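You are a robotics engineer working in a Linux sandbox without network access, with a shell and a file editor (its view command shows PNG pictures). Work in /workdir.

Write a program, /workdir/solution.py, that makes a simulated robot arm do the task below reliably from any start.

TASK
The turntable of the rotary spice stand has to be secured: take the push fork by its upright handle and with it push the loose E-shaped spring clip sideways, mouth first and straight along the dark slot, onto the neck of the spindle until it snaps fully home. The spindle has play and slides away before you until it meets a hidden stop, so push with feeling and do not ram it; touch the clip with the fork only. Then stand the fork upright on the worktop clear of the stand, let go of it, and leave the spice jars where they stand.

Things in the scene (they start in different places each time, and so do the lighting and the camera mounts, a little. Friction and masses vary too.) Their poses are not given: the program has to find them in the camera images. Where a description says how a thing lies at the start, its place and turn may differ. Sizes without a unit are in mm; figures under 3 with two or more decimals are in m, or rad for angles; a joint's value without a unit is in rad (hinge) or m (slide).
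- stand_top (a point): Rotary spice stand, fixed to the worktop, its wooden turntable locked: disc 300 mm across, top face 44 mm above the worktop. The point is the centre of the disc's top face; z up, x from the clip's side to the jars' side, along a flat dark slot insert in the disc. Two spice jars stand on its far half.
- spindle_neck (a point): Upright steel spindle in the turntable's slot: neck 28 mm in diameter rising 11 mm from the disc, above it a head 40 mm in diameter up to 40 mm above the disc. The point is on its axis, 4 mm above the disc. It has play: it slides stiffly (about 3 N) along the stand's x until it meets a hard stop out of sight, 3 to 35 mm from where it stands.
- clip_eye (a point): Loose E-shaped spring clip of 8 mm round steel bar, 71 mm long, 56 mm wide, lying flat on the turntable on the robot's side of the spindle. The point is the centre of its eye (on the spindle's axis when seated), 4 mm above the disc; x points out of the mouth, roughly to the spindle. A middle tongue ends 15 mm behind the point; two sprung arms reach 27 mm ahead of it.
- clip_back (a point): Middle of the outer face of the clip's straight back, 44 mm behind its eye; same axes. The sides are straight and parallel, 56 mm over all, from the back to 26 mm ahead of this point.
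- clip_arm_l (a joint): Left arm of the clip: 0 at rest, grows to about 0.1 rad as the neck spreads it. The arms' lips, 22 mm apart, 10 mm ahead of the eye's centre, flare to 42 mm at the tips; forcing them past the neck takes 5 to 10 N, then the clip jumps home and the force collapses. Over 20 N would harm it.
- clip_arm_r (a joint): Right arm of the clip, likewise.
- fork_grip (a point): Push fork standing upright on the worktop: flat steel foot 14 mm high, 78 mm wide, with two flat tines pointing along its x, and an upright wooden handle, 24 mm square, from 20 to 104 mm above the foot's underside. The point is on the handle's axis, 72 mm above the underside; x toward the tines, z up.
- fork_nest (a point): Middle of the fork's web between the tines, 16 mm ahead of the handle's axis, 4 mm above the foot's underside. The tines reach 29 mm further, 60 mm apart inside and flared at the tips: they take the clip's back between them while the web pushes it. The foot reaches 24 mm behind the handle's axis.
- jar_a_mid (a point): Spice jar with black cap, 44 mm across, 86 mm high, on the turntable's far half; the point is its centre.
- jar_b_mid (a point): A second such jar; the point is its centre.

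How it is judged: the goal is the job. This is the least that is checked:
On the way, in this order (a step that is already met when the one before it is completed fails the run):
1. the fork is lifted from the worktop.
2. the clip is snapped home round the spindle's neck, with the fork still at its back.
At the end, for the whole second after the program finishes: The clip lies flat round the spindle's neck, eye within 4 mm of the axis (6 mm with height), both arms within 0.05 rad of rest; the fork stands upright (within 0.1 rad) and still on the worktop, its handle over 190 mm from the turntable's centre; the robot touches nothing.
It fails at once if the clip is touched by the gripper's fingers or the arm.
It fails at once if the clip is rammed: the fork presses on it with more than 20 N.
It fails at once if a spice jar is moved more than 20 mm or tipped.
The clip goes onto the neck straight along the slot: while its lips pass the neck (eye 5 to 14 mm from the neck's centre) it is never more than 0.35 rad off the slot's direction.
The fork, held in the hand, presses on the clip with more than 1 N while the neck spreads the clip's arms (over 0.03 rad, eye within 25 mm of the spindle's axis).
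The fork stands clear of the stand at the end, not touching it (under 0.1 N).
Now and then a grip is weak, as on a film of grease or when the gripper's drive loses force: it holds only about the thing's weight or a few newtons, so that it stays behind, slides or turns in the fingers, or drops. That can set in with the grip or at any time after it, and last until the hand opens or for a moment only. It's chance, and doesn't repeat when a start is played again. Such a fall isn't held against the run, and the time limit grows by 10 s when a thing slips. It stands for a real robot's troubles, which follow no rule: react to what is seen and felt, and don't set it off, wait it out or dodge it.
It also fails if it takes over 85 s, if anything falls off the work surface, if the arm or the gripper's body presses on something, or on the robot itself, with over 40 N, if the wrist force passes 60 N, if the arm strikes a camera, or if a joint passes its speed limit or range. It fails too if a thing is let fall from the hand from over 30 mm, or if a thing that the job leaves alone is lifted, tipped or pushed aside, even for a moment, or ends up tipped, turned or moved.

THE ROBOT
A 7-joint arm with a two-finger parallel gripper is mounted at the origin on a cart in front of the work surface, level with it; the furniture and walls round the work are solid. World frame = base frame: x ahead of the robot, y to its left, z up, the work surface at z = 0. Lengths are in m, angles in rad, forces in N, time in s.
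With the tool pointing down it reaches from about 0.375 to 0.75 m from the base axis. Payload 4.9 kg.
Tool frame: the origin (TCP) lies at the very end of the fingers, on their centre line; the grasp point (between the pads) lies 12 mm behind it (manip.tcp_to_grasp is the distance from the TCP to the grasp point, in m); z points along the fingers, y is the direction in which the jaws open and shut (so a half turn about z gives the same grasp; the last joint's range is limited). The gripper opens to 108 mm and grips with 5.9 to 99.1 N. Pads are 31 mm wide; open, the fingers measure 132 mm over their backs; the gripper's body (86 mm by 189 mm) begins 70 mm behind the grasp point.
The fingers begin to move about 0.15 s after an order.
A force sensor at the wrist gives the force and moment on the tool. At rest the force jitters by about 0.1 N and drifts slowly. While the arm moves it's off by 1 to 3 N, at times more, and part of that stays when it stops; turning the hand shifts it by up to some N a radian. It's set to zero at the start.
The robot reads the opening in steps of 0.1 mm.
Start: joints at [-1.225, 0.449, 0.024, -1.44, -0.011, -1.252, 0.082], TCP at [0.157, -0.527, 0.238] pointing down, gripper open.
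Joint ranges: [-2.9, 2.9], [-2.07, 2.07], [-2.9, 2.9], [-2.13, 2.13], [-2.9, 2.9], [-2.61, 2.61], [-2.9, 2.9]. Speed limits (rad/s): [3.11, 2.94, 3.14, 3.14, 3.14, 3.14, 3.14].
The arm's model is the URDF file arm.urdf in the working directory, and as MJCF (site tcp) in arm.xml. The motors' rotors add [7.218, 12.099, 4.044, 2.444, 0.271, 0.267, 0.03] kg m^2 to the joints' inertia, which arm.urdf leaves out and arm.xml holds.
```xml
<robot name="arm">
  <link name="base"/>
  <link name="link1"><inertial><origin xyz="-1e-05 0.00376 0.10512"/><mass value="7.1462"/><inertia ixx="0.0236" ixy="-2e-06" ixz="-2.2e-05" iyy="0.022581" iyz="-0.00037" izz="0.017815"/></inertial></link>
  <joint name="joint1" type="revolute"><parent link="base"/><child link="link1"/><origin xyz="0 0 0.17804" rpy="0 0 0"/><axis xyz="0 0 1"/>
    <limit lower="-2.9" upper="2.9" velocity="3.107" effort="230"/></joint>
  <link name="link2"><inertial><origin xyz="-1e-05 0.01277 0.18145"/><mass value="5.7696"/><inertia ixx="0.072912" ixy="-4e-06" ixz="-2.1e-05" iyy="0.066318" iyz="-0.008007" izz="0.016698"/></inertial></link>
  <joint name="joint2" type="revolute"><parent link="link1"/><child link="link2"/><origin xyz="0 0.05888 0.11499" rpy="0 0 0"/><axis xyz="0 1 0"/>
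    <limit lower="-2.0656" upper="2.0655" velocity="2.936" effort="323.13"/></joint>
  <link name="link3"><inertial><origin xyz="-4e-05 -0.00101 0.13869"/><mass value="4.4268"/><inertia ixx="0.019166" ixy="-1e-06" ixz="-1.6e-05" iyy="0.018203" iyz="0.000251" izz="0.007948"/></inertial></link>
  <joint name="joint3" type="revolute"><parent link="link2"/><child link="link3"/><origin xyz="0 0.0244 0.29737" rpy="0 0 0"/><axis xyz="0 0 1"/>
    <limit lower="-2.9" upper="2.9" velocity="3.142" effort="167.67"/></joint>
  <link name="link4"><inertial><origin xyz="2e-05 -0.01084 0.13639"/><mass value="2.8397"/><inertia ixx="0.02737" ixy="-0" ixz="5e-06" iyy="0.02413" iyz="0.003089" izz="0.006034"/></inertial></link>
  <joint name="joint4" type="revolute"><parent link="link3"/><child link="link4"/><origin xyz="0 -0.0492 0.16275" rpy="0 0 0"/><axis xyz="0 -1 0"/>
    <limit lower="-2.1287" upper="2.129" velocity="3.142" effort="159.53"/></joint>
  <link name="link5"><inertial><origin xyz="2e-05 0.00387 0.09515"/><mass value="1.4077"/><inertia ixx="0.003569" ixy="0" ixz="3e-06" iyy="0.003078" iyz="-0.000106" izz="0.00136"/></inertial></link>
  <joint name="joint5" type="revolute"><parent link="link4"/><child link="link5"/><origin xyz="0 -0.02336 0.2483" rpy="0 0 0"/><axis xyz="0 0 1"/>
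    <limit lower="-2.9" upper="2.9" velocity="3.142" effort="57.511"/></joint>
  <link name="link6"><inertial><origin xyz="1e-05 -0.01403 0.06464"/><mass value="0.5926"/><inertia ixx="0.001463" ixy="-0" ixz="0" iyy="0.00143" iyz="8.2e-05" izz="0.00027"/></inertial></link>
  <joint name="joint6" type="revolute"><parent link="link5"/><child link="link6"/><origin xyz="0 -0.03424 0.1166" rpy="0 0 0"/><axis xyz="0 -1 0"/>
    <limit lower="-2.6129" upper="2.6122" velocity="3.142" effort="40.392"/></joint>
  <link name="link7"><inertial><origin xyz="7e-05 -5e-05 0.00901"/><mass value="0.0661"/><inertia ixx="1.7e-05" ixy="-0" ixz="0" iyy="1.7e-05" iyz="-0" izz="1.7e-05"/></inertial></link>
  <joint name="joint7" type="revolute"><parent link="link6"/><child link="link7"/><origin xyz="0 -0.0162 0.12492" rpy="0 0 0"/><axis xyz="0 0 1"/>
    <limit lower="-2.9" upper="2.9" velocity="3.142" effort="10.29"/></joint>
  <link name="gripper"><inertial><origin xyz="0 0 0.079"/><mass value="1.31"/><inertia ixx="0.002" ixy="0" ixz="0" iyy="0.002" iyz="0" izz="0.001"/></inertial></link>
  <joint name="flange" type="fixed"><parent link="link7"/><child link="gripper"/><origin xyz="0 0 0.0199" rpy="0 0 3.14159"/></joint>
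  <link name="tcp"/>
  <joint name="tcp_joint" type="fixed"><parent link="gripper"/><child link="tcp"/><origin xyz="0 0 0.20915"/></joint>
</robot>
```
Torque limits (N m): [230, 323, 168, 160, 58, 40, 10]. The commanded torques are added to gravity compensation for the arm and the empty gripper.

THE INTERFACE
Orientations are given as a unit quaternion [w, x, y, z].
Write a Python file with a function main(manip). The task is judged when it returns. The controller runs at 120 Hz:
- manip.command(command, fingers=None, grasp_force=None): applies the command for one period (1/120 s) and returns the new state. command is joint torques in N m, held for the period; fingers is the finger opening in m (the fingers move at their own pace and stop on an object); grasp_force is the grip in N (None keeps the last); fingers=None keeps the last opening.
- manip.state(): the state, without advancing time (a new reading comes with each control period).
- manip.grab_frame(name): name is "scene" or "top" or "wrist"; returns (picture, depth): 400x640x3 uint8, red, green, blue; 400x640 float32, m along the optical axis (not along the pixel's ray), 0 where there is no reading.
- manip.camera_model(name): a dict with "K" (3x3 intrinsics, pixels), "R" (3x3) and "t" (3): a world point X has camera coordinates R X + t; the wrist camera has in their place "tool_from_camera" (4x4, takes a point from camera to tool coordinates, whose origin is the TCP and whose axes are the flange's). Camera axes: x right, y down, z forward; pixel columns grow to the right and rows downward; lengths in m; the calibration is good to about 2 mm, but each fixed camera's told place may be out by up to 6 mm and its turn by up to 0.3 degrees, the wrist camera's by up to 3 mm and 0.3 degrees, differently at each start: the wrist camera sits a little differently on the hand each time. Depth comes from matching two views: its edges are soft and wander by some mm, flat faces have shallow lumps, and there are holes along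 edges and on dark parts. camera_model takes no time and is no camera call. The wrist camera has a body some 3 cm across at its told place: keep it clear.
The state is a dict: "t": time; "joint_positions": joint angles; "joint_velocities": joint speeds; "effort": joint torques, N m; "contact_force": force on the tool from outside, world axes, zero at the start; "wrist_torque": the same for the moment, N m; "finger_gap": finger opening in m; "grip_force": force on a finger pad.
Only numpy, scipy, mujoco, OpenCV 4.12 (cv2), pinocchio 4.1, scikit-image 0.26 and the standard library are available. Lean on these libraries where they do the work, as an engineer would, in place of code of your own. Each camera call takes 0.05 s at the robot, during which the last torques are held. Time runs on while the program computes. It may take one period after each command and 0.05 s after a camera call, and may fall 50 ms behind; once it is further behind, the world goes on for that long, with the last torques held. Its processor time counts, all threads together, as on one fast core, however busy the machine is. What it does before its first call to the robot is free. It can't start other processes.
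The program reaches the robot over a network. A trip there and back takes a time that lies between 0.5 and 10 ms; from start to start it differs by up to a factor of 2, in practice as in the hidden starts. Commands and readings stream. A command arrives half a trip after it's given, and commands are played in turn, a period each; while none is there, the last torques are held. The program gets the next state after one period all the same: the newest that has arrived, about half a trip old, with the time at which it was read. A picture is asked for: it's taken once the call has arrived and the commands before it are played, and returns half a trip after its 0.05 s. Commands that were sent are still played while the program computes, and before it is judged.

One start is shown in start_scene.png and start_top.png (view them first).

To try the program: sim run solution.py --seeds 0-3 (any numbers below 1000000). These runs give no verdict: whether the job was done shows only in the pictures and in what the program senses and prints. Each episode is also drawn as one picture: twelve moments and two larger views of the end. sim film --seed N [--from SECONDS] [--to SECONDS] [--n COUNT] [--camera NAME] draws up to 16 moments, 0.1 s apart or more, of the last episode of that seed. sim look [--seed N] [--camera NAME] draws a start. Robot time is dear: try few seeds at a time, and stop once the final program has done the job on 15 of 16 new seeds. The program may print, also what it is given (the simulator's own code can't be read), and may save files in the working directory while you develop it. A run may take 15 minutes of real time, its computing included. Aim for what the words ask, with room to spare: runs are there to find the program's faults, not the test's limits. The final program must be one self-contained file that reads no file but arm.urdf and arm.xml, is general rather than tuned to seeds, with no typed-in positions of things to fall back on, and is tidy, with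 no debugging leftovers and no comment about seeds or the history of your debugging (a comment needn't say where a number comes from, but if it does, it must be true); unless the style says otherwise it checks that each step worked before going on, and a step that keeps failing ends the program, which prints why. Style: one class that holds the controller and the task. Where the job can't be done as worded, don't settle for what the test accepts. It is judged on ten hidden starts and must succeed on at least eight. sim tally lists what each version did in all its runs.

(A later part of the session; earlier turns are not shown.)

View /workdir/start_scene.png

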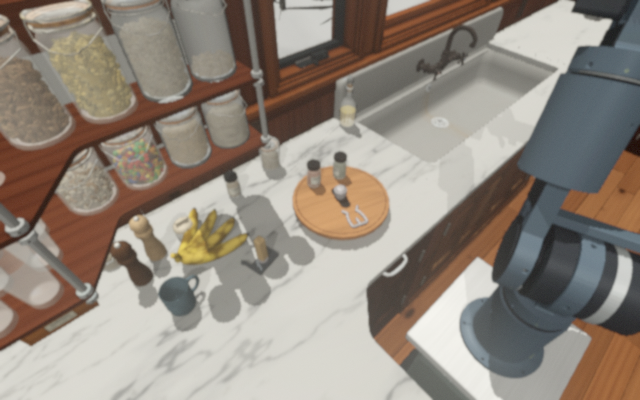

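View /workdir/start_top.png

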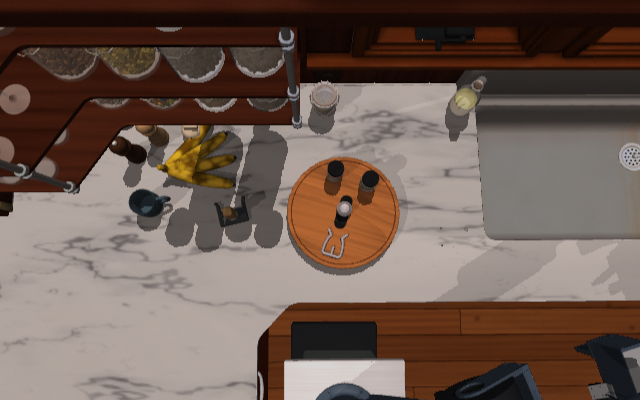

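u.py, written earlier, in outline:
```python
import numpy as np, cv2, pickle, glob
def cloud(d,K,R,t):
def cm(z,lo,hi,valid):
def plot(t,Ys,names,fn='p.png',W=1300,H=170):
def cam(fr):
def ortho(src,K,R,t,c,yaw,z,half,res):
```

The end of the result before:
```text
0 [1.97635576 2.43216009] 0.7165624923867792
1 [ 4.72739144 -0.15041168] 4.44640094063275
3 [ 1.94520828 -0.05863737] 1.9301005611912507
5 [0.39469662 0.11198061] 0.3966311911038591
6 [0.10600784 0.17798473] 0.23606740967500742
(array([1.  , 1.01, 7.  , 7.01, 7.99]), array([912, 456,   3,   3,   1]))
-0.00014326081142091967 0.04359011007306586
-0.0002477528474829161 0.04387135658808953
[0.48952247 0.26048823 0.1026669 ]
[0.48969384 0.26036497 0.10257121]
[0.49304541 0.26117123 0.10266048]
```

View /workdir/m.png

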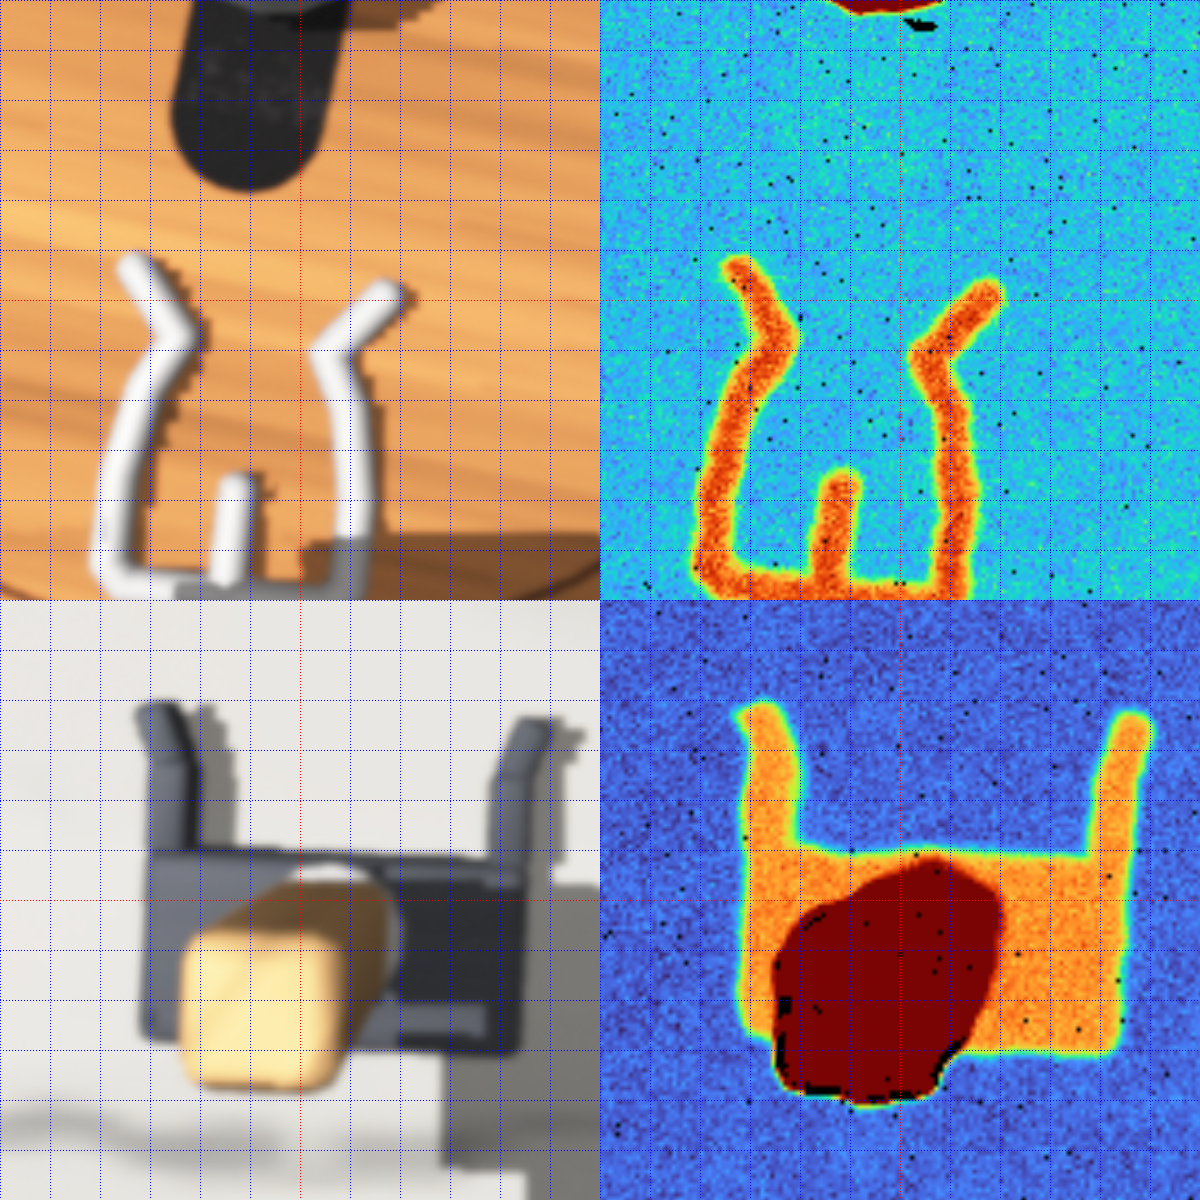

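```bash
cd /workdir; rm pics/look*; for s in $(seq 10 33); do sim look --seed $s --camera top; done | awk '{print $2}' > l.txt; python -c "
import cv2,numpy as np
I=[cv2.imread(f.strip())[90:320,150:475] for f in open('l.txt')]
cv2.imwrite('m.png',np.vstack([np.hstack(I[i:i+4]) for i in range(0,24,4)]))
import mujoco
m=mujoco.MjModel.from_xml_path('arm.xml');D=mujoco.MjData(m)
from scipy.optimize import least_squares
for z in (.04,.085,.1,.12):
  for q3 in (0,-.3,.3):
    def f(x):
        D.qpos[:]=[0,x[0],q3,-2.10,x[1],x[2],0];mujoco.mj_kinematics(m,D);return np.r_[D.site_xpos[0,2]-z,D.site_xmat[0][[2,5]]]
    r=least_squares(f,[.2,0,-.8]);f(r.x);print(z,q3,np.hypot(*D.site_xpos[0,:2]).round(4),r.x.round(2))
"
```

View /workdir/m.png

```text
0.04 0 0.4083 [ 0.48 -0.   -0.57]
0.04 -0.3 0.3761 [ 0.52  0.28 -0.56]
0.04 0.3 0.4391 [ 0.47 -0.24 -0.61]
0.085 0 0.3945 [ 0.36 -0.   -0.68]
0.085 -0.3 0.3659 [ 0.4   0.19 -0.67]
0.085 0.3 0.4226 [ 0.36 -0.16 -0.71]
0.1 0 0.3886 [ 0.32 -0.   -0.72]
0.1 -0.3 0.3609 [ 0.36  0.16 -0.71]
0.1 0.3 0.4161 [ 0.32 -0.14 -0.74]
0.12 0 0.3797 [ 0.27 -0.   -0.77]
0.12 -0.3 0.3531 [ 0.3   0.13 -0.76]
0.12 0.3 0.4064 [ 0.27 -0.11 -0.79]
```

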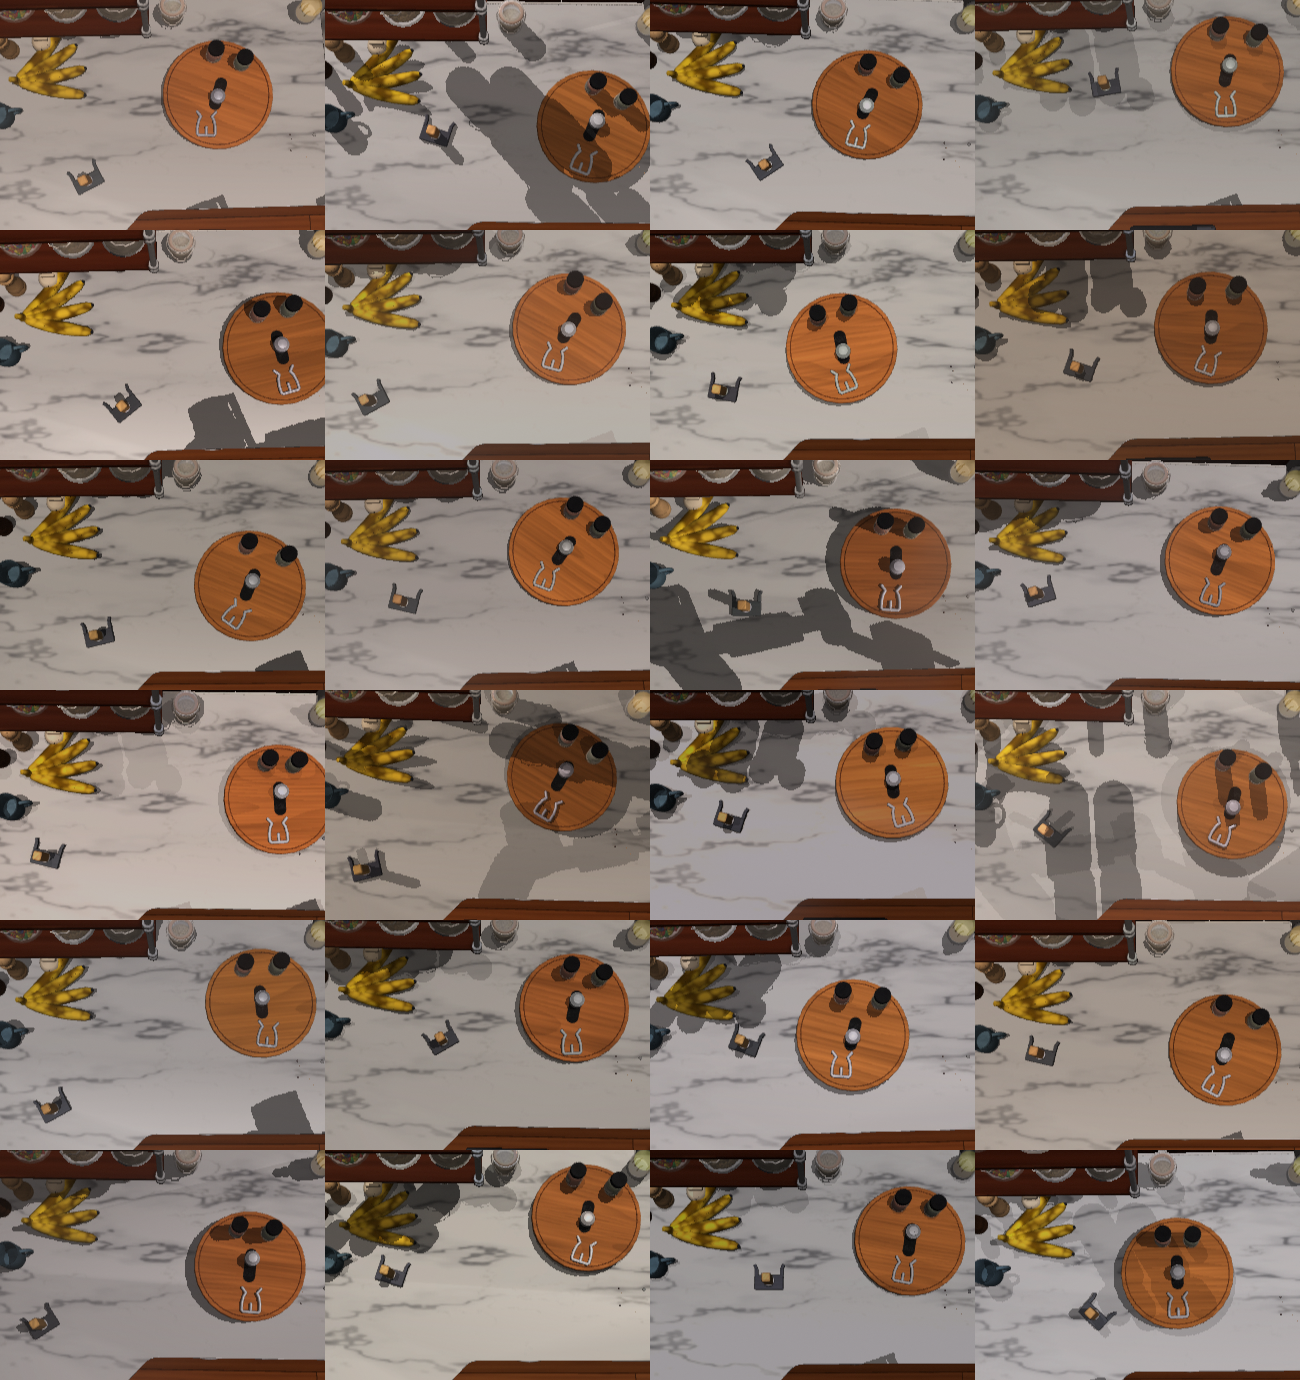

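```bash
cd /workdir; python -c "
from u import *
from scipy.optimize import least_squares
L,fr=pickle.load(open('d/ex1.pkl','rb'))
for i in (2,3):
  im,d,K,R,t=cam(fr[i]);P=cloud(d,K,R,t); f=im.astype(float)
  ch=(f[...,0]-f[...,2])/(f[...,0]+f[...,2]+1)
  C=-R.T@t; r=cloud(np.ones_like(d),K,R,t)-C; Q=C+r*((.048-C[2])/r[...,2:])
  m=(ch<.18)&(np.hypot(Q[...,0]-.54,Q[...,1]+.005)<.055)&(cv2.dilate((abs(P[...,2]-.051)<.003).astype(np.uint8),np.ones((5,5)))>0)&(f[...,2]>60)
  X=Q[m][:,:2]*1000
  def res(x):
    c,s=np.cos(x[2]),np.sin(x[2]); Y=(X-x[:2])@np.array([[c,-s],[s,c]]); Y[:,1]=abs(Y[:,1])
    pl=np.array([[-19,0],[-40,0],[-40,24],[-18,24],[-2,x[3]],[x[4],x[5]],[23,25]]);a,b=pl[:-1],pl[1:]
    u=np.clip(((Y[:,None]-a)*(b-a)).sum(2)/((b-a)**2).sum(1),0,1); return np.linalg.norm(Y[:,None]-a-u[...,None]*(b-a),axis=2).min(1)
  r=least_squares(res,[548,-5,-.1,20,10,15]);print(r.x,np.percentile(r.fun,[50,90,99]),len(X))
  print([ (p,im[p[1],p[0]],ch[p[1],p[0]].round(2)) for p in [(275,75),(150,100),(380,205),(290,210),(245,170)]])
"
```

```text
[ 5.45654850e+02 -7.64709332e+00 -1.10912053e-01  2.13456814e+01
  1.04238267e+01  1.41125163e+01] [2.03132886 3.68313884 4.33149903] 1818
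[((275, 75), array([38, 37, 37], dtype=uint8), np.float64(0.01)), ((150, 100), array([244, 183, 107], dtype=uint8), np.float64(0.39)), ((380, 205), array([132, 130, 125], dtype=uint8), np.float64(0.03)), ((290, 210), array([230, 224, 214], dtype=uint8), np.float64(0.04)), ((245, 170), array([238, 171, 100], dtype=uint8), np.float64(0.41))]
[ 5.45831055e+02 -7.53229298e+00 -1.10915786e-01  2.13181507e+01
  1.00056991e+01  1.40739214e+01] [1.99642088 3.59485284 4.24230244] 2992
[((275, 75), array([40, 39, 40], dtype=uint8), np.float64(0.0)), ((150, 100), array([244, 182, 107], dtype=uint8), np.float64(0.39)), ((380, 205), array([124,  80,  47], dtype=uint8), np.float64(0.45)), ((290, 210), array([135, 132, 133], dtype=uint8), np.float64(0.01)), ((245, 170), array([205, 203, 202], dtype=uint8), np.float64(0.01))]
```

```bash
cd /workdir; cat > solution.py <<'E'
"""Secure the spice stand: push the spring clip onto the spindle with the push fork.

The top camera finds the stand, the fork and free worktop. The wrist camera then measures
slot, spindle, clip and fork, and keeps checking how the fork sits in the hand. The hand
always points straight down, so its pose is a "place": the array (x, y, z, yaw).
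"""
import time
from types import SimpleNamespace

import cv2
import mujoco
import numpy as np
from scipy import ndimage
from scipy.optimize import least_squares
from scipy.spatial.transform import Rotation

# Robot
DT = 1 / 120
BANDWIDTH = np.array([18, 18, 18, 18, 24, 24, 30.0])        # rad/s
FRICTION = np.array([1.5, 3.2, 1.2, 1.4, 0.3, 0.3, 0.08])   # N m, fed forward
IK_JOINTS = [0, 1, 3, 4, 5, 6]
ELBOW_SWING = -0.45         # joint 3; lets the hand come closer to the base
MIN_REACH = 0.365
FLIP = np.diag([1.0, -1.0, -1.0, 1.0])

# Stand
DISC_RADIUS, DISC_TOP = 0.150, 0.044
HEAD_RADIUS, HEAD_HEIGHT = 0.020, 0.040

# Clip: centre line of its left half from tongue to tip, seen from the eye
CLIP_LINE = np.array([[-19, 0], [-40, 0], [-40, 24], [-18, 24], [-2, 21.3], [10, 14.5], [23, 25]]) / 1e3
CLIP_BAR_RADIUS, CLIP_BACK = 0.004, 0.044

# Fork: boxes (centre, half size, yaw) of its left half, seen from under the handle
FORK_BOXES = [((-0.004, 0, 0.007), (0.020, 0.038, 0.007), 0.0),
              ((0.024, 0.034, 0.007), (0.010, 0.004, 0.007), 0.0),
              ((0.039, 0.036, 0.007), (0.0065, 0.004, 0.007), 0.32),
              ((0, 0, 0.059), (0.012, 0.012, 0.045), 0.0)]
FORK_CORNERS = np.array([[x, y, z] for x in (-0.024, 0.045) for y in (-0.039, 0.039) for z in (0, 0.014)]
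                        + [[x, y, 0.104] for x in (-0.012, 0.012) for y in (-0.012, 0.012)])
FORK_WEB, TINE_LENGTH, HANDLE_WIDTH, HANDLE_TOP = 0.016, 0.029, 0.024, 0.104
HANDLE_TO_EYE = FORK_WEB + CLIP_BACK

# Handling
GRIP_HEIGHT = 0.052         # low on the handle, so that the push has little leverage on the grip
GRIP_FORCE, JAWS_OPEN = 80.0, 0.062
CARRY_HEIGHT = DISC_TOP + 0.015
PUSH_HEIGHT = DISC_TOP + 0.0018
ALIGNED_AT = -0.042         # eye's place along the slot by which it is to be on the slot's line
PUSH_LIMIT, SEAT_LIMIT, GUIDE_LIMIT = 14.0, 7.0, 6.0        # N
SEATED_WITHIN = 0.003
ATTEMPTS = 5


def wrap(angle):
    return (angle + np.pi) % (2 * np.pi) - np.pi


def frame(x, y, z, yaw):
    """Upright 4x4 pose."""
    c, s = np.cos(yaw), np.sin(yaw)
    return np.array([[c, -s, 0, x], [s, c, 0, y], [0, 0, 1, z], [0, 0, 0, 1.0]])


def heading(pose):
    return np.arctan2(pose[1, 0] - pose[0, 1], pose[0, 0] + pose[1, 1])


def tilt(pose):
    return np.arccos(np.clip(pose[2, 2], -1, 1))


def to_world(pose, points):
    return points @ pose[:3, :3].T + pose[:3, 3]


def to_local(pose, points):
    return (points - pose[:3, 3]) @ pose[:3, :3]


def radius(points, centre):
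    return np.hypot(points[..., 0] - centre[0], points[..., 1] - centre[1])


def grow(mask, pixels):
    return cv2.dilate(mask.astype(np.uint8), np.ones((2 * pixels + 1,) * 2, np.uint8)) > 0


def thin_out(points, count):
    return points[np.random.default_rng(0).permutation(len(points))[:count]].astype(float)


def smooth_step(u):
    return u ** 3 * (10 - 15 * u + 6 * u * u)


def box_distance(offsets):
    """Signed distance to a convex shape, given how far a point lies beyond each of its faces."""
    return np.linalg.norm(np.maximum(offsets, 0), axis=1) + np.minimum(offsets.max(axis=1), 0)


def fork_distance(pose, points):
    """Signed distance of points from the surface of a fork at this pose."""
    local = to_local(pose, points)
    local[:, 1] = np.abs(local[:, 1])
    return np.min([box_distance(np.abs(to_local(frame(*centre, yaw), local)) - half)
                   for centre, half, yaw in FORK_BOXES], axis=0)


def clip_distance(pose, points):
    """Level distance of points from the centre line of a clip at this pose."""
    local = to_local(pose, points)[:, :2]
    local[:, 1] = np.abs(local[:, 1])
    along = np.diff(CLIP_LINE, axis=0)
    offset = local[:, None] - CLIP_LINE[:-1]
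    share = np.clip((offset * along).sum(axis=2) / (along ** 2).sum(axis=1), 0, 1)
    return np.linalg.norm(offset - share[..., None] * along, axis=2).min(axis=1)


class ClipFitter:
    """Arm controller, perception and task. A step that fails raises RuntimeError."""

    def __init__(self, manip):
        cv2.setNumThreads(1)
        self.model = mujoco.MjModel.from_xml_path("arm.xml")
        self.model.opt.gravity[:] = 0       # the robot compensates gravity itself
        self.data = mujoco.MjData(self.model)
        self.manip = manip
        self.state = manip.state()
        self.q_ref = np.array(self.state["joint_positions"])
        self.v_ref = np.zeros(7)
        self.integral = np.zeros(7)
        self.last_tick = time.process_time()
        start = self.hand_pose()
        self.place = np.r_[start[:3, 3], heading(start)]
        self.elbow = self.q_ref[2]
        self.lean = Rotation.from_matrix((start @ np.linalg.inv(frame(*self.place)))[:3, :3]).as_rotvec()
        self.jaws = JAWS_OPEN
        self.force = np.zeros(3)
        self.force_zero = np.zeros(3)
        self.mount_fix = np.eye(4)          # correction of the wrist camera's told mount
        self.centre = None                  # of the disc (x, y)
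        self.slot_yaw = None
        self.spindle = None                 # (x, y)
        self.clip = None                    # pose of the eye
        self.fork = None                    # pose last seen
        self.in_hand = None                 # fork's pose in the hand frame while it is held
        self.free_spots = None
        self.clip_home = False

    # ------------------------------------------------------------------ control

    def kinematics(self, q):
        """Hand frame (the tool frame turned z up) and the tool's Jacobian."""
        self.data.qpos[:] = q
        mujoco.mj_kinematics(self.model, self.data)
        mujoco.mj_comPos(self.model, self.data)
        jacobian = np.zeros((6, 7))
        mujoco.mj_jacSite(self.model, self.data, jacobian[:3], jacobian[3:], 0)
        tool = np.eye(4)
        tool[:3, :3] = self.data.site_xmat[0].reshape(3, 3)
        tool[:3, 3] = self.data.site_xpos[0]
        return tool @ FLIP, jacobian

    def hand_pose(self):
        return self.kinematics(self.state["joint_positions"])[0]

    def solve_joints(self):
        """Joint angles for the ordered place, starting from the last ones."""
        turn = Rotation.from_rotvec(self.lean).as_matrix() @ frame(*self.place)[:3, :3]
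        q = self.q_ref.copy()
        q[2] = self.elbow
        for _ in range(2):
            pose, jacobian = self.kinematics(q)
            error = np.r_[self.place[:3] - pose[:3, 3], Rotation.from_matrix(turn @ pose[:3, :3].T).as_rotvec()]
            q[IK_JOINTS] += np.linalg.solve(jacobian[:, IK_JOINTS], error)
        return q

    def tick(self):
        """One period of computed-torque control toward the ordered place."""
        q_ref = self.solve_joints()
        out_of_reach = np.any(np.abs(q_ref) > self.model.jnt_range[:, 1] - 0.015)
        if out_of_reach:
            q_ref = self.q_ref
        v_ref = (q_ref - self.q_ref) / DT
        a_ref = np.clip((v_ref - self.v_ref) / DT, -8, 8)
        self.q_ref, self.v_ref = q_ref, v_ref

        q, v = self.state["joint_positions"], self.state["joint_velocities"]
        error = q_ref - 1.5 * DT * v_ref - q        # the reading lags the order
        self.integral = np.clip(self.integral + 4 * DT * error, -0.02, 0.02)
        self.data.qpos[:], self.data.qvel[:] = q, v_ref
        self.data.qacc[:] = (a_ref + BANDWIDTH ** 2 * (error + self.integral)
                             + 1.7 * BANDWIDTH * (v_ref - DT * a_ref - v))
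        mujoco.mj_inverse(self.model, self.data)
        torque = self.data.qfrc_inverse + FRICTION * np.tanh(v_ref / 0.01)
        self.state = self.manip.command(torque, self.jaws, GRIP_FORCE)
        self.force += 0.3 * (self.state["contact_force"] - self.force_zero - self.force)
        self.last_tick = time.process_time()
        if out_of_reach:
            pose = self.kinematics(q_ref)[0]
            self.place = np.r_[pose[:3, 3], heading(pose)]
            raise RuntimeError("the place is out of the arm's reach")

    def keep_control(self):
        """Called during long computations, so that the arm stays under control."""
        if time.process_time() - self.last_tick > 0.8 * DT:
            self.tick()

    def hold(self, seconds):
        for _ in range(round(seconds / DT)):
            self.tick()

    def zero_force(self):
        readings = []
        for _ in range(12):
            self.tick()
            readings.append(self.state["contact_force"])
        self.force_zero = np.mean(readings, axis=0)
        self.force = np.zeros(3)

    def move(self, goal, speed=0.5, acceleration=1.2, guard=20.0):
        """Smooth straight move. Brakes and returns False if the force changes by more than guard."""
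        start, elbow, lean, force = self.place.copy(), self.elbow, self.lean.copy(), self.force.copy()
        step = np.asarray(goal, float) - start
        size = max(np.linalg.norm(step[:3]), 0.25 * abs(step[3]))
        duration = max(0.2, 1.875 * size / speed, np.sqrt(5.8 * size / acceleration))
        phase, pace, blocked = 0.0, 1.0, False
        while phase < 1 and pace > 0:
            phase = min(1.0, phase + pace * DT / duration)
            u = smooth_step(phase)
            self.place = start + u * step
            self.elbow, self.lean = elbow + u * (ELBOW_SWING - elbow), (1 - u) * lean
            self.tick()
            blocked = blocked or np.linalg.norm(self.force - force) > guard
            if blocked:
                pace -= DT / 0.06
        return not blocked

    def go(self, goal, **limits):
        if not self.move(goal, **limits):
            raise RuntimeError("the hand met something on its way")

    def set_jaws(self, opening):
        """Order an opening and wait until the fingers have stopped."""
        self.jaws = opening
        self.hold(0.25)
        for _ in range(25):
            gap = self.state["finger_gap"]
            self.hold(0.06)
            if abs(self.state["finger_gap"] - gap) < 0.0003:
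                break

    # --------------------------------------------------------------- perception

    def look(self, name="wrist"):
        """Take a picture; returns its colours, world points and rays, and which pixels count."""
        self.hold(0.1)
        picture, depth = self.manip.grab_frame(name)
        model = self.manip.camera_model(name)
        self.tick()
        hand = self.hand_pose()
        if name == "wrist":
            camera = hand @ self.mount_fix @ FLIP @ model["tool_from_camera"]
        else:
            camera = np.eye(4)
            camera[:3, :3], camera[:3, 3] = model["R"].T, -model["R"].T @ model["t"]
        rows, columns = np.indices(depth.shape, np.float32)
        rays = cv2.transform(cv2.merge([columns, rows, np.ones_like(rows)]),
                             camera[:3, :3] @ np.linalg.inv(model["K"]))
        points = rays * depth[..., None] + camera[:3, 3].astype(np.float32)
        self.keep_control()
        valid = depth > 0
        if name == "wrist":
            x, y, z = cv2.split(cv2.transform(points, np.linalg.inv(hand)[:3]))
            fingers = (abs(x) < 0.022) & (abs(y) > self.state["finger_gap"] / 2 + 0.004) & (abs(y) < 0.08) & (z > -0.004)
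            valid &= ~grow(valid & (fingers | (z > 0.072)), 4)
        red, _, blue = cv2.split(picture.astype(np.float32))
        self.keep_control()
        return SimpleNamespace(red=red, warmth=(red - blue) / (red + blue + 1), points=points, rays=rays,
                               height=points[..., 2], valid=valid, eye=camera[:3, 3], hand=hand)

    @staticmethod
    def on_plane(view, mask, height):
        """Where the rays of the masked pixels cross a level plane; sharper than the depth."""
        rays = view.rays[mask]
        return view.eye + rays * ((height - view.eye[2]) / rays[:, 2:])

    def fit(self, residual, guess, scale):
        """Robust least squares over lengths and angles, with the arm kept under control."""
        def controlled(x):
            self.keep_control()
            return residual(x) / scale
        return least_squares(controlled, guess, loss="cauchy", x_scale="jac", ftol=1e-4, max_nfev=30).x

    def levelling(self, view):
        """The small motion that brings the worktop and disc, as seen, to their true heights."""
        points = thin_out(view.points[::4, ::4][view.valid[::4, ::4]], 3000)
        points = points[(points[:, 2] > -0.02) & (points[:, 2] < DISC_TOP + 0.008)]
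        excess = points[:, 2] - DISC_TOP * (points[:, 2] > DISC_TOP / 2)
        middle = points.mean(axis=0)
        design = np.c_[points[:, :2] - middle[:2], np.ones(len(points))]
        slope_x, slope_y, lift = self.fit(lambda x: design @ x - excess, [0, 0, np.median(excess)], 0.002)
        fix = np.eye(4)
        fix[:3, :3] = Rotation.from_rotvec([-slope_y, slope_x, 0]).as_matrix()
        fix[:3, 3] = middle - fix[:3, :3] @ middle - [0, 0, lift]
        return fix

    def survey(self):
        """From the top camera: the disc's centre, free worktop, and where the fork may stand."""
        view = self.look("top")
        points = to_world(self.levelling(view), view.points[view.valid])
        cell, corner, shape = 0.005, np.array([0.2, -0.8]), (160, 320)
        index = np.floor((points[:, :2] - corner) / cell).astype(int)
        inside = np.all((index >= 0) & (index < shape), axis=1)
        top = np.full(shape, -1.0, np.float32)
        np.maximum.at(top, tuple(index[inside].T), points[inside, 2])
        top = cv2.medianBlur(top, 3)
        cells = corner + (np.stack(np.indices(shape), axis=-1) + 0.5) * cell
        self.keep_control()

        ring = np.hypot(*np.mgrid[-36:37, -36:37]) * cell
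        template = (ring < DISC_RADIUS) - 1.0 * ((ring > DISC_RADIUS) & (ring < DISC_RADIUS + 0.02))
        score = cv2.filter2D((abs(top - DISC_TOP - 0.003) < 0.014).astype(np.float32), -1, template)
        if score.max() < 0.6 * (template > 0).sum():
            raise RuntimeError("the stand is not to be seen")
        self.centre = cells.reshape(-1, 2)[score.argmax()]
        self.keep_control()

        # The fork is a slim post of the handle's height with a warm top, on a dark foot.
        colours = np.c_[view.red[view.valid], view.warmth[view.valid]][inside]
        points = points[inside]
        bright = np.median(colours[abs(points[:, 2]) < 0.01, 0])
        labels, count = ndimage.label(top > 0.06)
        candidates = []
        for blob in (labels == k for k in range(1, count + 1)):
            self.keep_control()
            spot = cells[blob & (top >= top[blob].max() - 0.02)].mean(axis=0)
            if (blob.sum() > 110 or top[blob].max() > HANDLE_TOP + 0.03 or np.hypot(*spot) > 0.8
                    or radius(spot, self.centre) < DISC_RADIUS):
                continue
            near = radius(points, spot) < 0.035
            handle, foot = near & (points[:, 2] > 0.06), near & (points[:, 2] < 0.03)
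            if handle.any() and foot.any():
                candidates.append((np.mean(colours[foot, 0] < 0.55 * bright) + 2 * np.median(colours[handle, 1]), spot))
        if not candidates:
            raise RuntimeError("the fork is not to be seen")
        spot = max(candidates, key=lambda candidate: candidate[0])[1]
        self.fork = frame(*spot, 0, 0)

        own = (radius(cells, spot) < 0.06) & (radius(cells, self.centre) > DISC_RADIUS)
        foot_room = ndimage.distance_transform_edt((abs(top) < 0.018) | own) * cell
        hand_room = ndimage.distance_transform_edt((top < 0.1) | own) * cell
        reach = radius(cells, (0, 0))
        self.free_spots = cells[(foot_room > 0.08) & (hand_room > 0.13) & (reach > 0.42) & (reach < 0.68)]
        if not len(self.free_spots):
            raise RuntimeError("there is no free worktop to stand the fork on")

    def wood_colour(self, view):
        """Brightness and warmth of the disc's wood in this picture."""
        wood = view.valid & (abs(view.height - DISC_TOP) < 0.002)
        if wood.sum() < 2000:
            raise RuntimeError("the disc is not in view")
        return np.median(view.red[wood][::7]), np.median(view.warmth[wood][::7])

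    def find_spindle(self, view):
        points = view.points[view.valid & (view.height > DISC_TOP + 0.02) & (view.height < DISC_TOP + HEAD_HEIGHT + 0.004)]
        points = points[radius(points, self.centre) < 0.065]
        crown = points[points[:, 2] > DISC_TOP + HEAD_HEIGHT - 0.006]
        if len(crown) < 200:
            raise RuntimeError("the spindle is not to be seen")
        axis = np.median(crown[:, :2], axis=0)
        for _ in range(2):
            axis = crown[radius(crown, axis) < HEAD_RADIUS + 0.005, :2].mean(axis=0)
        self.spindle = axis.astype(float)

    def find_slot(self, view):
        """Fit a round-ended strip through the spindle to the border between dark slot and wood."""
        brightness, warmth = self.wood_colour(view)
        flat = ~grow(view.valid & (view.height > DISC_TOP + 0.005), 3) & (radius(view.points, self.centre) < 0.075)
        grey = (view.warmth < 0.6 * warmth) & (view.red < 0.45 * brightness)
        grey = cv2.medianBlur(grey.astype(np.uint8), 5) > 0
        border = self.on_plane(view, flat & grey & grow(~grey, 1), DISC_TOP)
        if len(border) < 60:
            raise RuntimeError("the slot is not to be seen")

        def residual(x):
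            local = to_local(frame(x[0], x[1], 0, x[2]), border)
            return np.hypot(np.maximum(abs(local[:, 0]) - x[3], 0), local[:, 1]) - x[4]
        dark = self.on_plane(view, flat & grey, DISC_TOP)[:, :2] - self.spindle
        axis = np.linalg.eigh(dark.T @ dark)[1][:, 1]
        axis *= np.sign(axis @ self.centre)         # the clip's side is the robot's side
        slot = self.fit(residual, [*self.centre, np.arctan2(axis[1], axis[0]), 0.035, 0.015], 0.001)
        if np.median(abs(residual(slot))) > 0.0015:
            raise RuntimeError("the slot's outline is unclear")
        self.slot_yaw = slot[2]

    def find_clip(self, view):
        """Fit the clip's centre line to the bright, grey pixels that lie just above the disc."""
        brightness, warmth = self.wood_colour(view)
        rise = np.where(view.valid, view.height - DISC_TOP, 0)
        mask = (grow((rise > 0.004) & (rise < 0.011), 2) & ~grow(rise > 0.012, 3) & view.valid & (rise > -0.003)
                & (view.warmth < 0.5 * warmth) & (view.red > 0.27 * brightness))
        points = self.on_plane(view, mask, DISC_TOP + CLIP_BAR_RADIUS)
        points = points[(radius(points, self.centre) < DISC_RADIUS) & (to_local(self.slot_frame(), points)[:, 0] < 0.035)]
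        if len(points) < 300:
            raise RuntimeError("the clip is not to be seen")
        points = thin_out(points, 700)
        guesses = [] if self.clip is None else [(*self.clip[:2, 3], heading(self.clip))]
        for turn in np.arange(-0.6, 0.61, 0.2):
            pose = frame(*points.mean(axis=0), self.slot_yaw + turn)
            guesses += [(*to_world(pose, np.array([ahead, 0, 0]))[:2], self.slot_yaw + turn) for ahead in (0.005, 0.015)]

        def residual(x, count=None):
            return clip_distance(frame(x[0], x[1], 0, x[2]), points[:count])
        x = self.fit(residual, min(guesses, key=lambda x: np.minimum(residual(x, 150), 0.01).mean()), 0.005)
        if np.mean(residual(x) < 1.3 * CLIP_BAR_RADIUS) < 0.8:
            raise RuntimeError("the clip's outline is unclear")
        self.clip = frame(x[0], x[1], DISC_TOP, x[2])

    def find_fork(self, view, guesses):
        """Fit the fork's shape to the depth points round the guessed poses, in six degrees of freedom."""
        points = view.points[view.valid & (view.height > 0.006)]
        points = points[np.min([radius(points, guess[:2, 3]) for guess in (guesses[0], guesses[-1])], axis=0) < 0.07]
        points = points[(radius(points, self.centre) > DISC_RADIUS + 0.008) | (points[:, 2] > DISC_TOP + 0.0105)]
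        points = points[radius(points, self.spindle) > HEAD_RADIUS + 0.008]
        if len(points) < 300:
            raise RuntimeError("the fork is not to be seen")
        points = thin_out(points, 700)

        def misfit(pose):
            self.keep_control()
            return np.minimum(abs(fork_distance(pose, points[:250])), 0.008).mean()
        guess = min(guesses, key=misfit)

        def moved(x):
            shift = np.eye(4)
            shift[:3, :3], shift[:3, 3] = Rotation.from_rotvec(x[3:]).as_matrix(), x[:3]
            return guess @ shift
        x = np.zeros(6)
        for scale in (0.004, 0.001):
            x = self.fit(lambda x: fork_distance(moved(x), points), x, scale)
        self.quality = np.mean(abs(fork_distance(moved(x), points)) < 0.0025)
        if self.quality < 0.6:
            raise RuntimeError("the fork's outline is unclear")
        self.fork = moved(x)

    def find_held_fork(self, view):
        """Find the fork where the hand should have it, or sunk or swung from there."""
        expected = view.hand @ self.in_hand
        guesses = [expected]
        pivot = frame(0, 0, GRIP_HEIGHT, 0)
        for pitch in (-0.5, -0.25, 0, 0.25, 0.5):
            swing = np.eye(4)
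            swing[:3, :3] = Rotation.from_rotvec([0, pitch, 0]).as_matrix()
            swung = expected @ pivot @ swing @ np.linalg.inv(pivot)
            guesses += [frame(0, 0, -sunk, 0) @ swung for sunk in np.arange(0, max(expected[2, 3], 0) + 0.005, 0.01)]
        self.find_fork(view, guesses + [self.fork])

    def find_loose_fork(self):
        """Look down on the place where the fork was last seen and find it there, at any heading."""
        yaw = heading(self.fork)
        above = to_world(frame(*self.fork[:2, 3], 0, yaw), np.array([-0.035, 0.012, 0]))
        self.go([*self.reachable(above[:2]), max(self.fork[2, 3], 0) + 0.15, yaw])
        view = self.look()
        points = view.points[view.valid & (radius(view.points, self.fork[:2, 3]) < 0.05)]
        points = points[radius(points, self.spindle) > HEAD_RADIUS + 0.008]
        if len(points) < 300:
            raise RuntimeError("the fork is not where it was last seen")
        crown = points[points[:, 2] > np.percentile(points[:, 2], 99) - 0.008].mean(axis=0)
        guesses = [frame(crown[0], crown[1], crown[2] - HANDLE_TOP, turn) for turn in np.arange(-np.pi, np.pi, 0.2)]
        self.find_fork(view, guesses + [self.fork])

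    # ----------------------------------------------------------------- geometry

    def slot_frame(self):
        """On the spindle's axis, x along the slot."""
        return frame(*self.spindle, DISC_TOP, self.slot_yaw)

    def clip_in_slot(self):
        """The eye's (x, y, yaw) in the slot frame."""
        pose = np.linalg.inv(self.slot_frame()) @ self.clip
        return np.array([pose[0, 3], pose[1, 3], heading(pose)])

    def place_for(self, fork):
        """The hand's place that brings the held fork to this position and heading."""
        yaw = wrap(heading(fork) - heading(self.in_hand))
        return np.r_[fork[:3, 3] - to_world(frame(0, 0, 0, yaw), self.in_hand[:3, 3]), yaw]

    def behind(self, clip, gap=0.0, height=PUSH_HEIGHT):
        """The hand's place that puts the fork's web this gap behind a clip's back."""
        fork = clip @ frame(-HANDLE_TO_EYE - gap, 0, 0, 0)
        fork[2, 3] = height
        return self.place_for(fork)

    @staticmethod
    def reachable(spot):
        return spot * max(1, MIN_REACH / np.hypot(*spot))

    def fork_clearance(self):
        """Height of the fork's lowest corner above what lies under it."""
        corners = to_world(self.fork, FORK_CORNERS)
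        return np.min(corners[:, 2] - DISC_TOP * (radius(corners, self.centre) < DISC_RADIUS))

    # --------------------------------------------------------------------- task

    def say(self, text):
        print(f"[{self.state['t']:5.1f} s] {text}")

    def inspect_stand(self):
        """With the camera above the disc: level the camera, then measure spindle, slot and clip."""
        yaw = 0.0 if self.slot_yaw is None else self.slot_yaw
        above = to_world(frame(*self.centre, 0, yaw), np.array([-0.095, 0.023, 0.2]))
        self.go([*above, yaw])
        view = self.look()
        self.mount_fix = np.linalg.inv(view.hand) @ self.levelling(view) @ view.hand @ self.mount_fix
        view = self.look()
        self.find_spindle(view)
        self.find_slot(view)
        self.find_clip(view)

    def check_grip(self):
        """Look at the fork in the hand; returns the picture, or raises if the fork has slipped."""
        view = self.look()
        if abs(self.state["finger_gap"] - HANDLE_WIDTH) > 0.008:
            raise RuntimeError("the fork's handle is no longer held")
        self.find_held_fork(view)
        seen = np.linalg.inv(view.hand) @ self.fork
        shift = np.linalg.norm(seen[:3, 3] - self.in_hand[:3, 3])
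        if shift > 0.003 or tilt(seen) > 0.06:
            raise RuntimeError(f"the fork has slipped by {shift * 1e3:.0f} mm and {tilt(seen):.2f} rad")
        return view

    def pick_fork(self):
        self.find_loose_fork()
        grip = to_world(self.fork, np.array([0, 0, GRIP_HEIGHT])) - [0, 0, self.manip.tcp_to_grasp]
        yaw = heading(self.fork)
        self.go([*grip[:2], self.fork[2, 3] + HANDLE_TOP + 0.012, yaw])
        self.go([*grip, yaw], speed=0.2, guard=10)
        self.set_jaws(0.0)
        self.in_hand = np.linalg.inv(self.hand_pose()) @ self.fork
        if abs(self.state["finger_gap"] - HANDLE_WIDTH) > 0.004:
            raise RuntimeError("the fingers missed the handle")
        view = self.look()
        self.find_held_fork(view)
        self.in_hand = np.linalg.inv(view.hand) @ self.fork
        self.go(self.place + [0, 0, 0.002 if self.fork[2, 3] > DISC_TOP / 2 else 0.012, 0])
        self.check_grip()

    def carry(self, goal, watch):
        """Lift the fork above the clip and take it to a place in short legs, watching it after each."""
        height = CARRY_HEIGHT - self.in_hand[2, 3]
        if self.place[2] < height - 0.002:
            self.go([*self.place[:2], height, self.place[3]])
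            watch()
        start, goal = self.place.copy(), np.r_[goal[:2], height, goal[3]]
        legs = int(np.ceil(max(radius(goal, start) / 0.1, 1e-3)))
        for leg in range(1, legs + 1):
            place = start + (goal - start) * leg / legs
            if leg < legs:                          # keep away from the spindle and the jars
                place[:2] = self.centre + (place[:2] - self.centre) * max(1, 0.135 / radius(place, self.centre))
                place[:2] = self.reachable(place[:2])
            self.go(place, guard=10)
            watch()

    def standoff(self):
        """Gap from web to clip at which the tines clear the clip, or as much of it as reach allows."""
        gap = TINE_LENGTH + 0.002
        while gap > 0.008 and np.hypot(*self.behind(self.clip, gap)[:2]) < MIN_REACH:
            gap -= 0.002
        return gap

    def observe_push(self):
        view = self.check_grip()
        if radius(self.place, self.spindle) < 0.125:    # from further back the spindle is out of view
            self.find_spindle(view)
        self.find_clip(view)

    def feel_forward(self, goal, limit, speed, follow_through=0.0):
        """Advance to a place, slowing as the force nears the limit; returns whether it got there.

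        While the neck resists firmly the stroke goes on by up to follow_through. When the
        force collapses, the fork follows the clip home, and then presses only lightly.
        """
        start = self.place.copy()
        step = goal - start
        length = max(np.linalg.norm(step[:3]), 0.04 * abs(step[3]), 1e-6)
        ahead = np.array([np.cos(goal[3]), np.sin(goal[3]), 0])
        done, end, pace, peak, stalled, snapped = 0.0, length, 0.0, 0.0, 0.0, False
        while done < end and stalled < 0.2:
            push = -self.force @ ahead
            if np.linalg.norm(self.force + push * ahead) > 9:
                raise RuntimeError("the fork is caught on something")
            peak = max(peak, push)
            if follow_through and not snapped:
                if peak > 5 and push < 0.4 * peak:
                    snapped, limit, end = True, SEAT_LIMIT, done + follow_through
                elif push > 4.5:
                    end = min(max(end, done + 0.002), length + follow_through)
            wanted = min(speed * np.clip(1.5 * (1 - push / limit), -1, 1), 0.002 + np.sqrt(0.3 * (end - done)))
            pace += np.clip(wanted - pace, -0.6 * DT, 0.2 * DT)
            done += pace * DT
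            stalled = stalled + DT if push > 0.85 * limit else 0.0
            self.place = start + step * min(done, length) / length
            self.place[:3] += ahead * max(done - length, 0)
            self.tick()
        return stalled < 0.2

    def engage_clip(self):
        """Lower the fork behind the clip and slide the tines round its back."""
        self.carry(self.behind(self.clip, self.standoff()), self.check_grip)
        self.observe_push()
        self.zero_force()
        self.go(self.behind(self.clip, self.standoff()), speed=0.04, guard=6)
        self.observe_push()
        self.zero_force()
        for gap in (0.014, 0.001):
            if not self.feel_forward(self.behind(self.clip, min(gap, self.standoff())), GUIDE_LIMIT, 0.03):
                if abs(self.clip_in_slot()[0]) > 0.03:
                    raise RuntimeError("the tines do not pass round the clip")
            self.observe_push()

    def align_clip(self):
        """Steer the clip onto the slot's line before its mouth reaches the neck."""
        start = self.clip_in_slot()
        if start[0] < ALIGNED_AT + 0.012:
            goal = np.array([max(ALIGNED_AT, start[0] + 0.008), 0, 0])
            legs = int(np.ceil(np.linalg.norm((goal - start)[:2]) / 0.016))
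            for x, y, yaw in np.linspace(start, goal, legs + 1)[1:]:
                if not self.feel_forward(self.behind(self.slot_frame() @ frame(x, y, 0, yaw)), GUIDE_LIMIT, 0.025):
                    raise RuntimeError("the clip does not slide freely")
                self.observe_push()
            self.zero_force()

    def snap_clip(self):
        """Push along the slot in short strokes until the clip is felt and seen to be home."""
        for _ in range(12):
            x, y, yaw = self.clip_in_slot()
            if abs(y) > 0.007 or abs(yaw) > 0.25:
                raise RuntimeError("the clip is off the slot's line")
            fork = to_local(self.slot_frame(), (frame(*self.place) @ self.in_hand)[:3, 3])
            goal = self.slot_frame() @ frame(fork[0] + HANDLE_TO_EYE + 0.012, 0, 0, 0)
            limit = SEAT_LIMIT if np.hypot(x, y) < SEATED_WITHIN else PUSH_LIMIT
            free = self.feel_forward(self.behind(goal), limit, 0.018, follow_through=0.018)
            self.observe_push()
            if not free:
                if np.hypot(*self.clip_in_slot()[:2]) < SEATED_WITHIN:
                    return
                if -self.force @ self.slot_frame()[:3, 0] > 0.7 * PUSH_LIMIT:
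                    raise RuntimeError("the clip does not go on at the highest safe force")
        raise RuntimeError("the clip has not snapped home")

    def withdraw(self, distance):
        """Draw the fork straight back along its tines."""
        back = to_world(frame(*self.place), np.array([-distance, 0, 0]))
        self.go([*self.reachable(back[:2]), *self.place[2:]], speed=0.1, guard=PUSH_LIMIT + 4)

    def fit_clip(self):
        if self.fork[2, 3] > DISC_TOP / 2:
            self.withdraw(0.004)
        self.engage_clip()
        self.align_clip()
        self.snap_clip()
        self.clip_home = True
        self.withdraw(0.012)
        self.observe_push()
        self.clip_home = np.hypot(*self.clip_in_slot()[:2]) < SEATED_WITHIN
        if not self.clip_home:
            raise RuntimeError("the clip has not stayed home")
        self.say(f"clip is home, its eye {np.hypot(*self.clip_in_slot()[:2]) * 1e3:.1f} mm from the spindle's axis")

    def free_place(self):
        """The hand's place for the fork on the nearest free worktop."""
        spot = self.free_spots[radius(self.free_spots, self.place).argmin()]
        return self.place_for(frame(*spot, 0, self.place[3] + heading(self.in_hand)))

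    def track_fork(self):
        """Take the fork as it now sits in the hand, slipped or not."""
        view = self.look()
        self.find_held_fork(view)
        self.in_hand = np.linalg.inv(view.hand) @ self.fork

    def set_down(self):
        """Lower the fork until it rests on what is under it, let go, and raise the hand."""
        for _ in range(3):
            clearance = self.fork_clearance()
            if clearance > 0.012:
                self.move(self.place - [0, 0, clearance - 0.006, 0], speed=0.15, guard=8)
                clearance = 0.006
            self.zero_force()
            landed = not self.move(self.place - [0, 0, max(clearance, 0) + 0.0025, 0], speed=0.025, guard=3)
            self.track_fork()
            if landed or self.fork_clearance() < 0.002:
                return self.let_go()
        raise RuntimeError("the fork does not come to rest")

    def let_go(self):
        self.set_jaws(JAWS_OPEN)
        self.in_hand = None
        self.go([*self.place[:2], max(self.fork[2, 3], 0) + HANDLE_TOP + 0.025, self.place[3]])

    def stand_fork(self):
        self.carry(self.free_place(), self.check_grip)
        self.set_down()

    def fork_is_parked(self):
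        self.find_loose_fork()
        corners = to_world(self.fork, FORK_CORNERS)
        return (tilt(self.fork) < 0.06 and abs(self.fork[2, 3]) < 0.004 and radius(self.fork[:2, 3], self.centre) > 0.205
                and radius(corners, self.centre).min() > DISC_RADIUS + 0.008)

    def recover(self):
        """After a failed step: stand the fork where it has support, so that it can be gripped anew."""
        if self.in_hand is None:
            return self.go([*self.place[:2], max(self.place[2], 0.16), self.place[3]])
        if self.state["finger_gap"] < HANDLE_WIDTH / 2:
            return self.let_go()
        self.track_fork()
        if DISC_RADIUS - 0.015 < radius(self.fork[:2, 3], self.centre) and self.fork_clearance() > -1 and self.fork[2, 3] > 0.015:
            self.carry(self.free_place(), self.track_fork)
        elif self.fork[2, 3] > DISC_TOP / 2:
            self.withdraw(0.004)
        self.set_down()

    def persist(self, step):
        """Repeat a step until it works; the last failure is passed on."""
        for attempt in range(1, ATTEMPTS + 1):
            try:
                return step(attempt > 1)
            except RuntimeError as failure:
                self.say(f"attempt {attempt} failed: {failure}")
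                if attempt == ATTEMPTS:
                    raise

    def work(self, again):
        if again:
            self.recover()
        while not (self.clip_home and self.fork_is_parked()):
            self.pick_fork()
            if not self.clip_home:
                self.fit_clip()
            self.stand_fork()

    def run(self):
        try:
            self.persist(lambda again: self.survey())
            self.persist(lambda again: self.inspect_stand())
            self.persist(self.work)
            self.say("done: the clip is home and the fork stands on the worktop")
        except RuntimeError as failure:
            self.say(f"giving up: {failure}")
        self.hold(0.3)


def main(manip):
    ClipFitter(manip).run()
E
cat > devtail.py <<'E'

import pickle, os
_B=ClipFitter
class ClipFitter(_B):
    def __init__(s,m):
        s.L=[]; s.V=[]; s.E=[]
        class W:
            tcp_to_grasp=m.tcp_to_grasp
            state=staticmethod(m.state); camera_model=staticmethod(m.camera_model)
            def command(w,t,f,g):
                return m.command(t,*s.fault(f,g))
            def grab_frame(w,n):
                r=m.grab_frame(n); s.V.append(dict(n=n,f=r,c=m.camera_model(n),st=s.state,fix=s.mount_fix,mem={k:getattr(s,k) for k in ('centre','slot_yaw','spindle','clip','fork','in_hand')})); return r
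        super().__init__(W())
    def fault(s,f,g): return f,g
    def tick(s):
        super().tick(); st=s.state; h=s.hand_pose()
        s.L.append(np.r_[st['t'],s.place,h[:3,3],s.force,st['contact_force'],st['finger_gap'],st['grip_force'],st['joint_positions'],st['wrist_torque']])
    def ev(s,t):
        s.E.append(f"{s.state['t']:5.1f} v{len(s.V)-1} {t}")
    def say(s,t): super().say(t); s.ev('** '+t)
    def find_fork(s,v,g,**k):
        super().find_fork(v,g,**k); h=np.linalg.inv(v.hand)@s.fork
        s.ev(f"fork w={np.round(s.fork[:3,3]*1e3,1)} tilt {tilt(s.fork):.3f} yaw {heading(s.fork):.3f} | hand {np.round(h[:3,3]*1e3,1)} {np.round(Rotation.from_matrix(h[:3,:3]).as_rotvec(),3)} q={getattr(s,'quality',0):.2f} grip {s.state['grip_force']:.0f} gap {s.state['finger_gap']*1e3:.1f}")
    def find_clip(s,v):
        super().find_clip(v); s.ev(f"   clip {np.round(s.clip_in_slot()*[1e3,1e3,1],2)} spindle {np.round(s.spindle*1e3,1)} slot {s.slot_yaw:.3f} F {np.round(s.force,1)}")
    def run(s):
        try: super().run()
        finally:
            tag=f"{s.centre[0]*1e3:.0f}_{s.centre[1]*1e3:.0f}_{time.time_ns()%100000}"
            print('tag',tag); open(f'd/{tag}.txt','w').write('\n'.join(s.E)+'\n'); pickle.dump((np.array(s.L),s.V),open(f'd/{tag}.pkl','wb'))
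E
cat > off.py <<'E'
import pickle,numpy as np,glob,time
import solution as S
class M:
    tcp_to_grasp=.0115
    def __init__(s,v): s.v=v
    def state(s): return s.v['st']
    def command(s,*a): return s.v['st']
    def grab_frame(s,n): return s.v['f']
    def camera_model(s,n): return s.v['c']
def mk(v):
    c=S.ClipFitter(M(v)); c.tick=lambda:None; c.mount_fix=v.get('fix',np.eye(4))
    for k,x in v.get('mem',{}).items(): setattr(c,k,x)
    return c
E
python -c "
from off import *
for f in glob.glob('d/start*'):
    o=pickle.load(open(f,'rb')); c=mk(dict(f=o['top'][0],c=o['top'][1],st=o['s'])); t=time.time(); c.survey(); print(c.centre,c.fork[:2,3],len(c.free_spots),time.time()-t)
L,fr=pickle.load(open('d/ex1.pkl','rb'))
for i in (2,4,5,6):
    st=dict(o['s']); c=mk(dict(f=fr[i][1],c=fr[i][2],st=st)); T=np.eye(4);T[:3,:3]=fr[i][4];T[:3,3]=fr[i][3]; c.hand_pose=lambda:T@S.FLIP
    c.centre=np.array([.645,-.018]); c.spindle=c.centre; t=time.time(); v=c.look(); print(time.time()-t,c.levelling(v)[2])
    if i==2: c.find_spindle(v);c.find_slot(v);c.find_clip(v);print(c.spindle,c.slot_yaw,c.clip_in_slot())
    else: c.go=lambda *a:0; c.fork=S.frame(.485,.265,0,0); c.find_loose_fork(); print(c.fork[:3,3],S.heading(c.fork),S.tilt(c.fork),c.quality)
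    print(time.time()-t)
"
```

```text
[ 0.6425 -0.0075] [0.49583333 0.2675    ] 4379 0.06684470176696777
[0.5425 0.1125] [0.48723684 0.30881579] 3752 0.05680227279663086
0.005297422409057617 [ 1.19638868e-03  1.55303395e-03  9.99998078e-01 -5.50610339e-04]
[ 0.63944602 -0.01513545] -0.17361405564169602 [-0.09354688 -0.00894971  0.05628306]
0.03102707862854004
0.003497600555419922 [ 8.98387140e-04  1.74563213e-03  9.99998073e-01 -7.93494743e-04]
Traceback (most recent call last):
  File "<string>", line 10, in <module>
    else: c.go=lambda *a:0; c.fork=S.frame(.485,.265,0,0); c.find_loose_fork(); print(c.fork[:3,3],S.heading(c.fork),S.tilt(c.fork),c.quality)
                                                           ~~~~~~~~~~~~~~~~~^^
  File "/workdir/solution.py", line 472, in find_loose_fork
    self.find_fork(view, guesses + [self.fork])
    ~~~~~~~~~~~~~~^^^^^^^^^^^^^^^^^^^^^^^^^^^^^
  File "/workdir/solution.py", line 445, in find_fork
    raise RuntimeError("the fork's outline is unclear")
RuntimeError: the fork's outline is unclear
```

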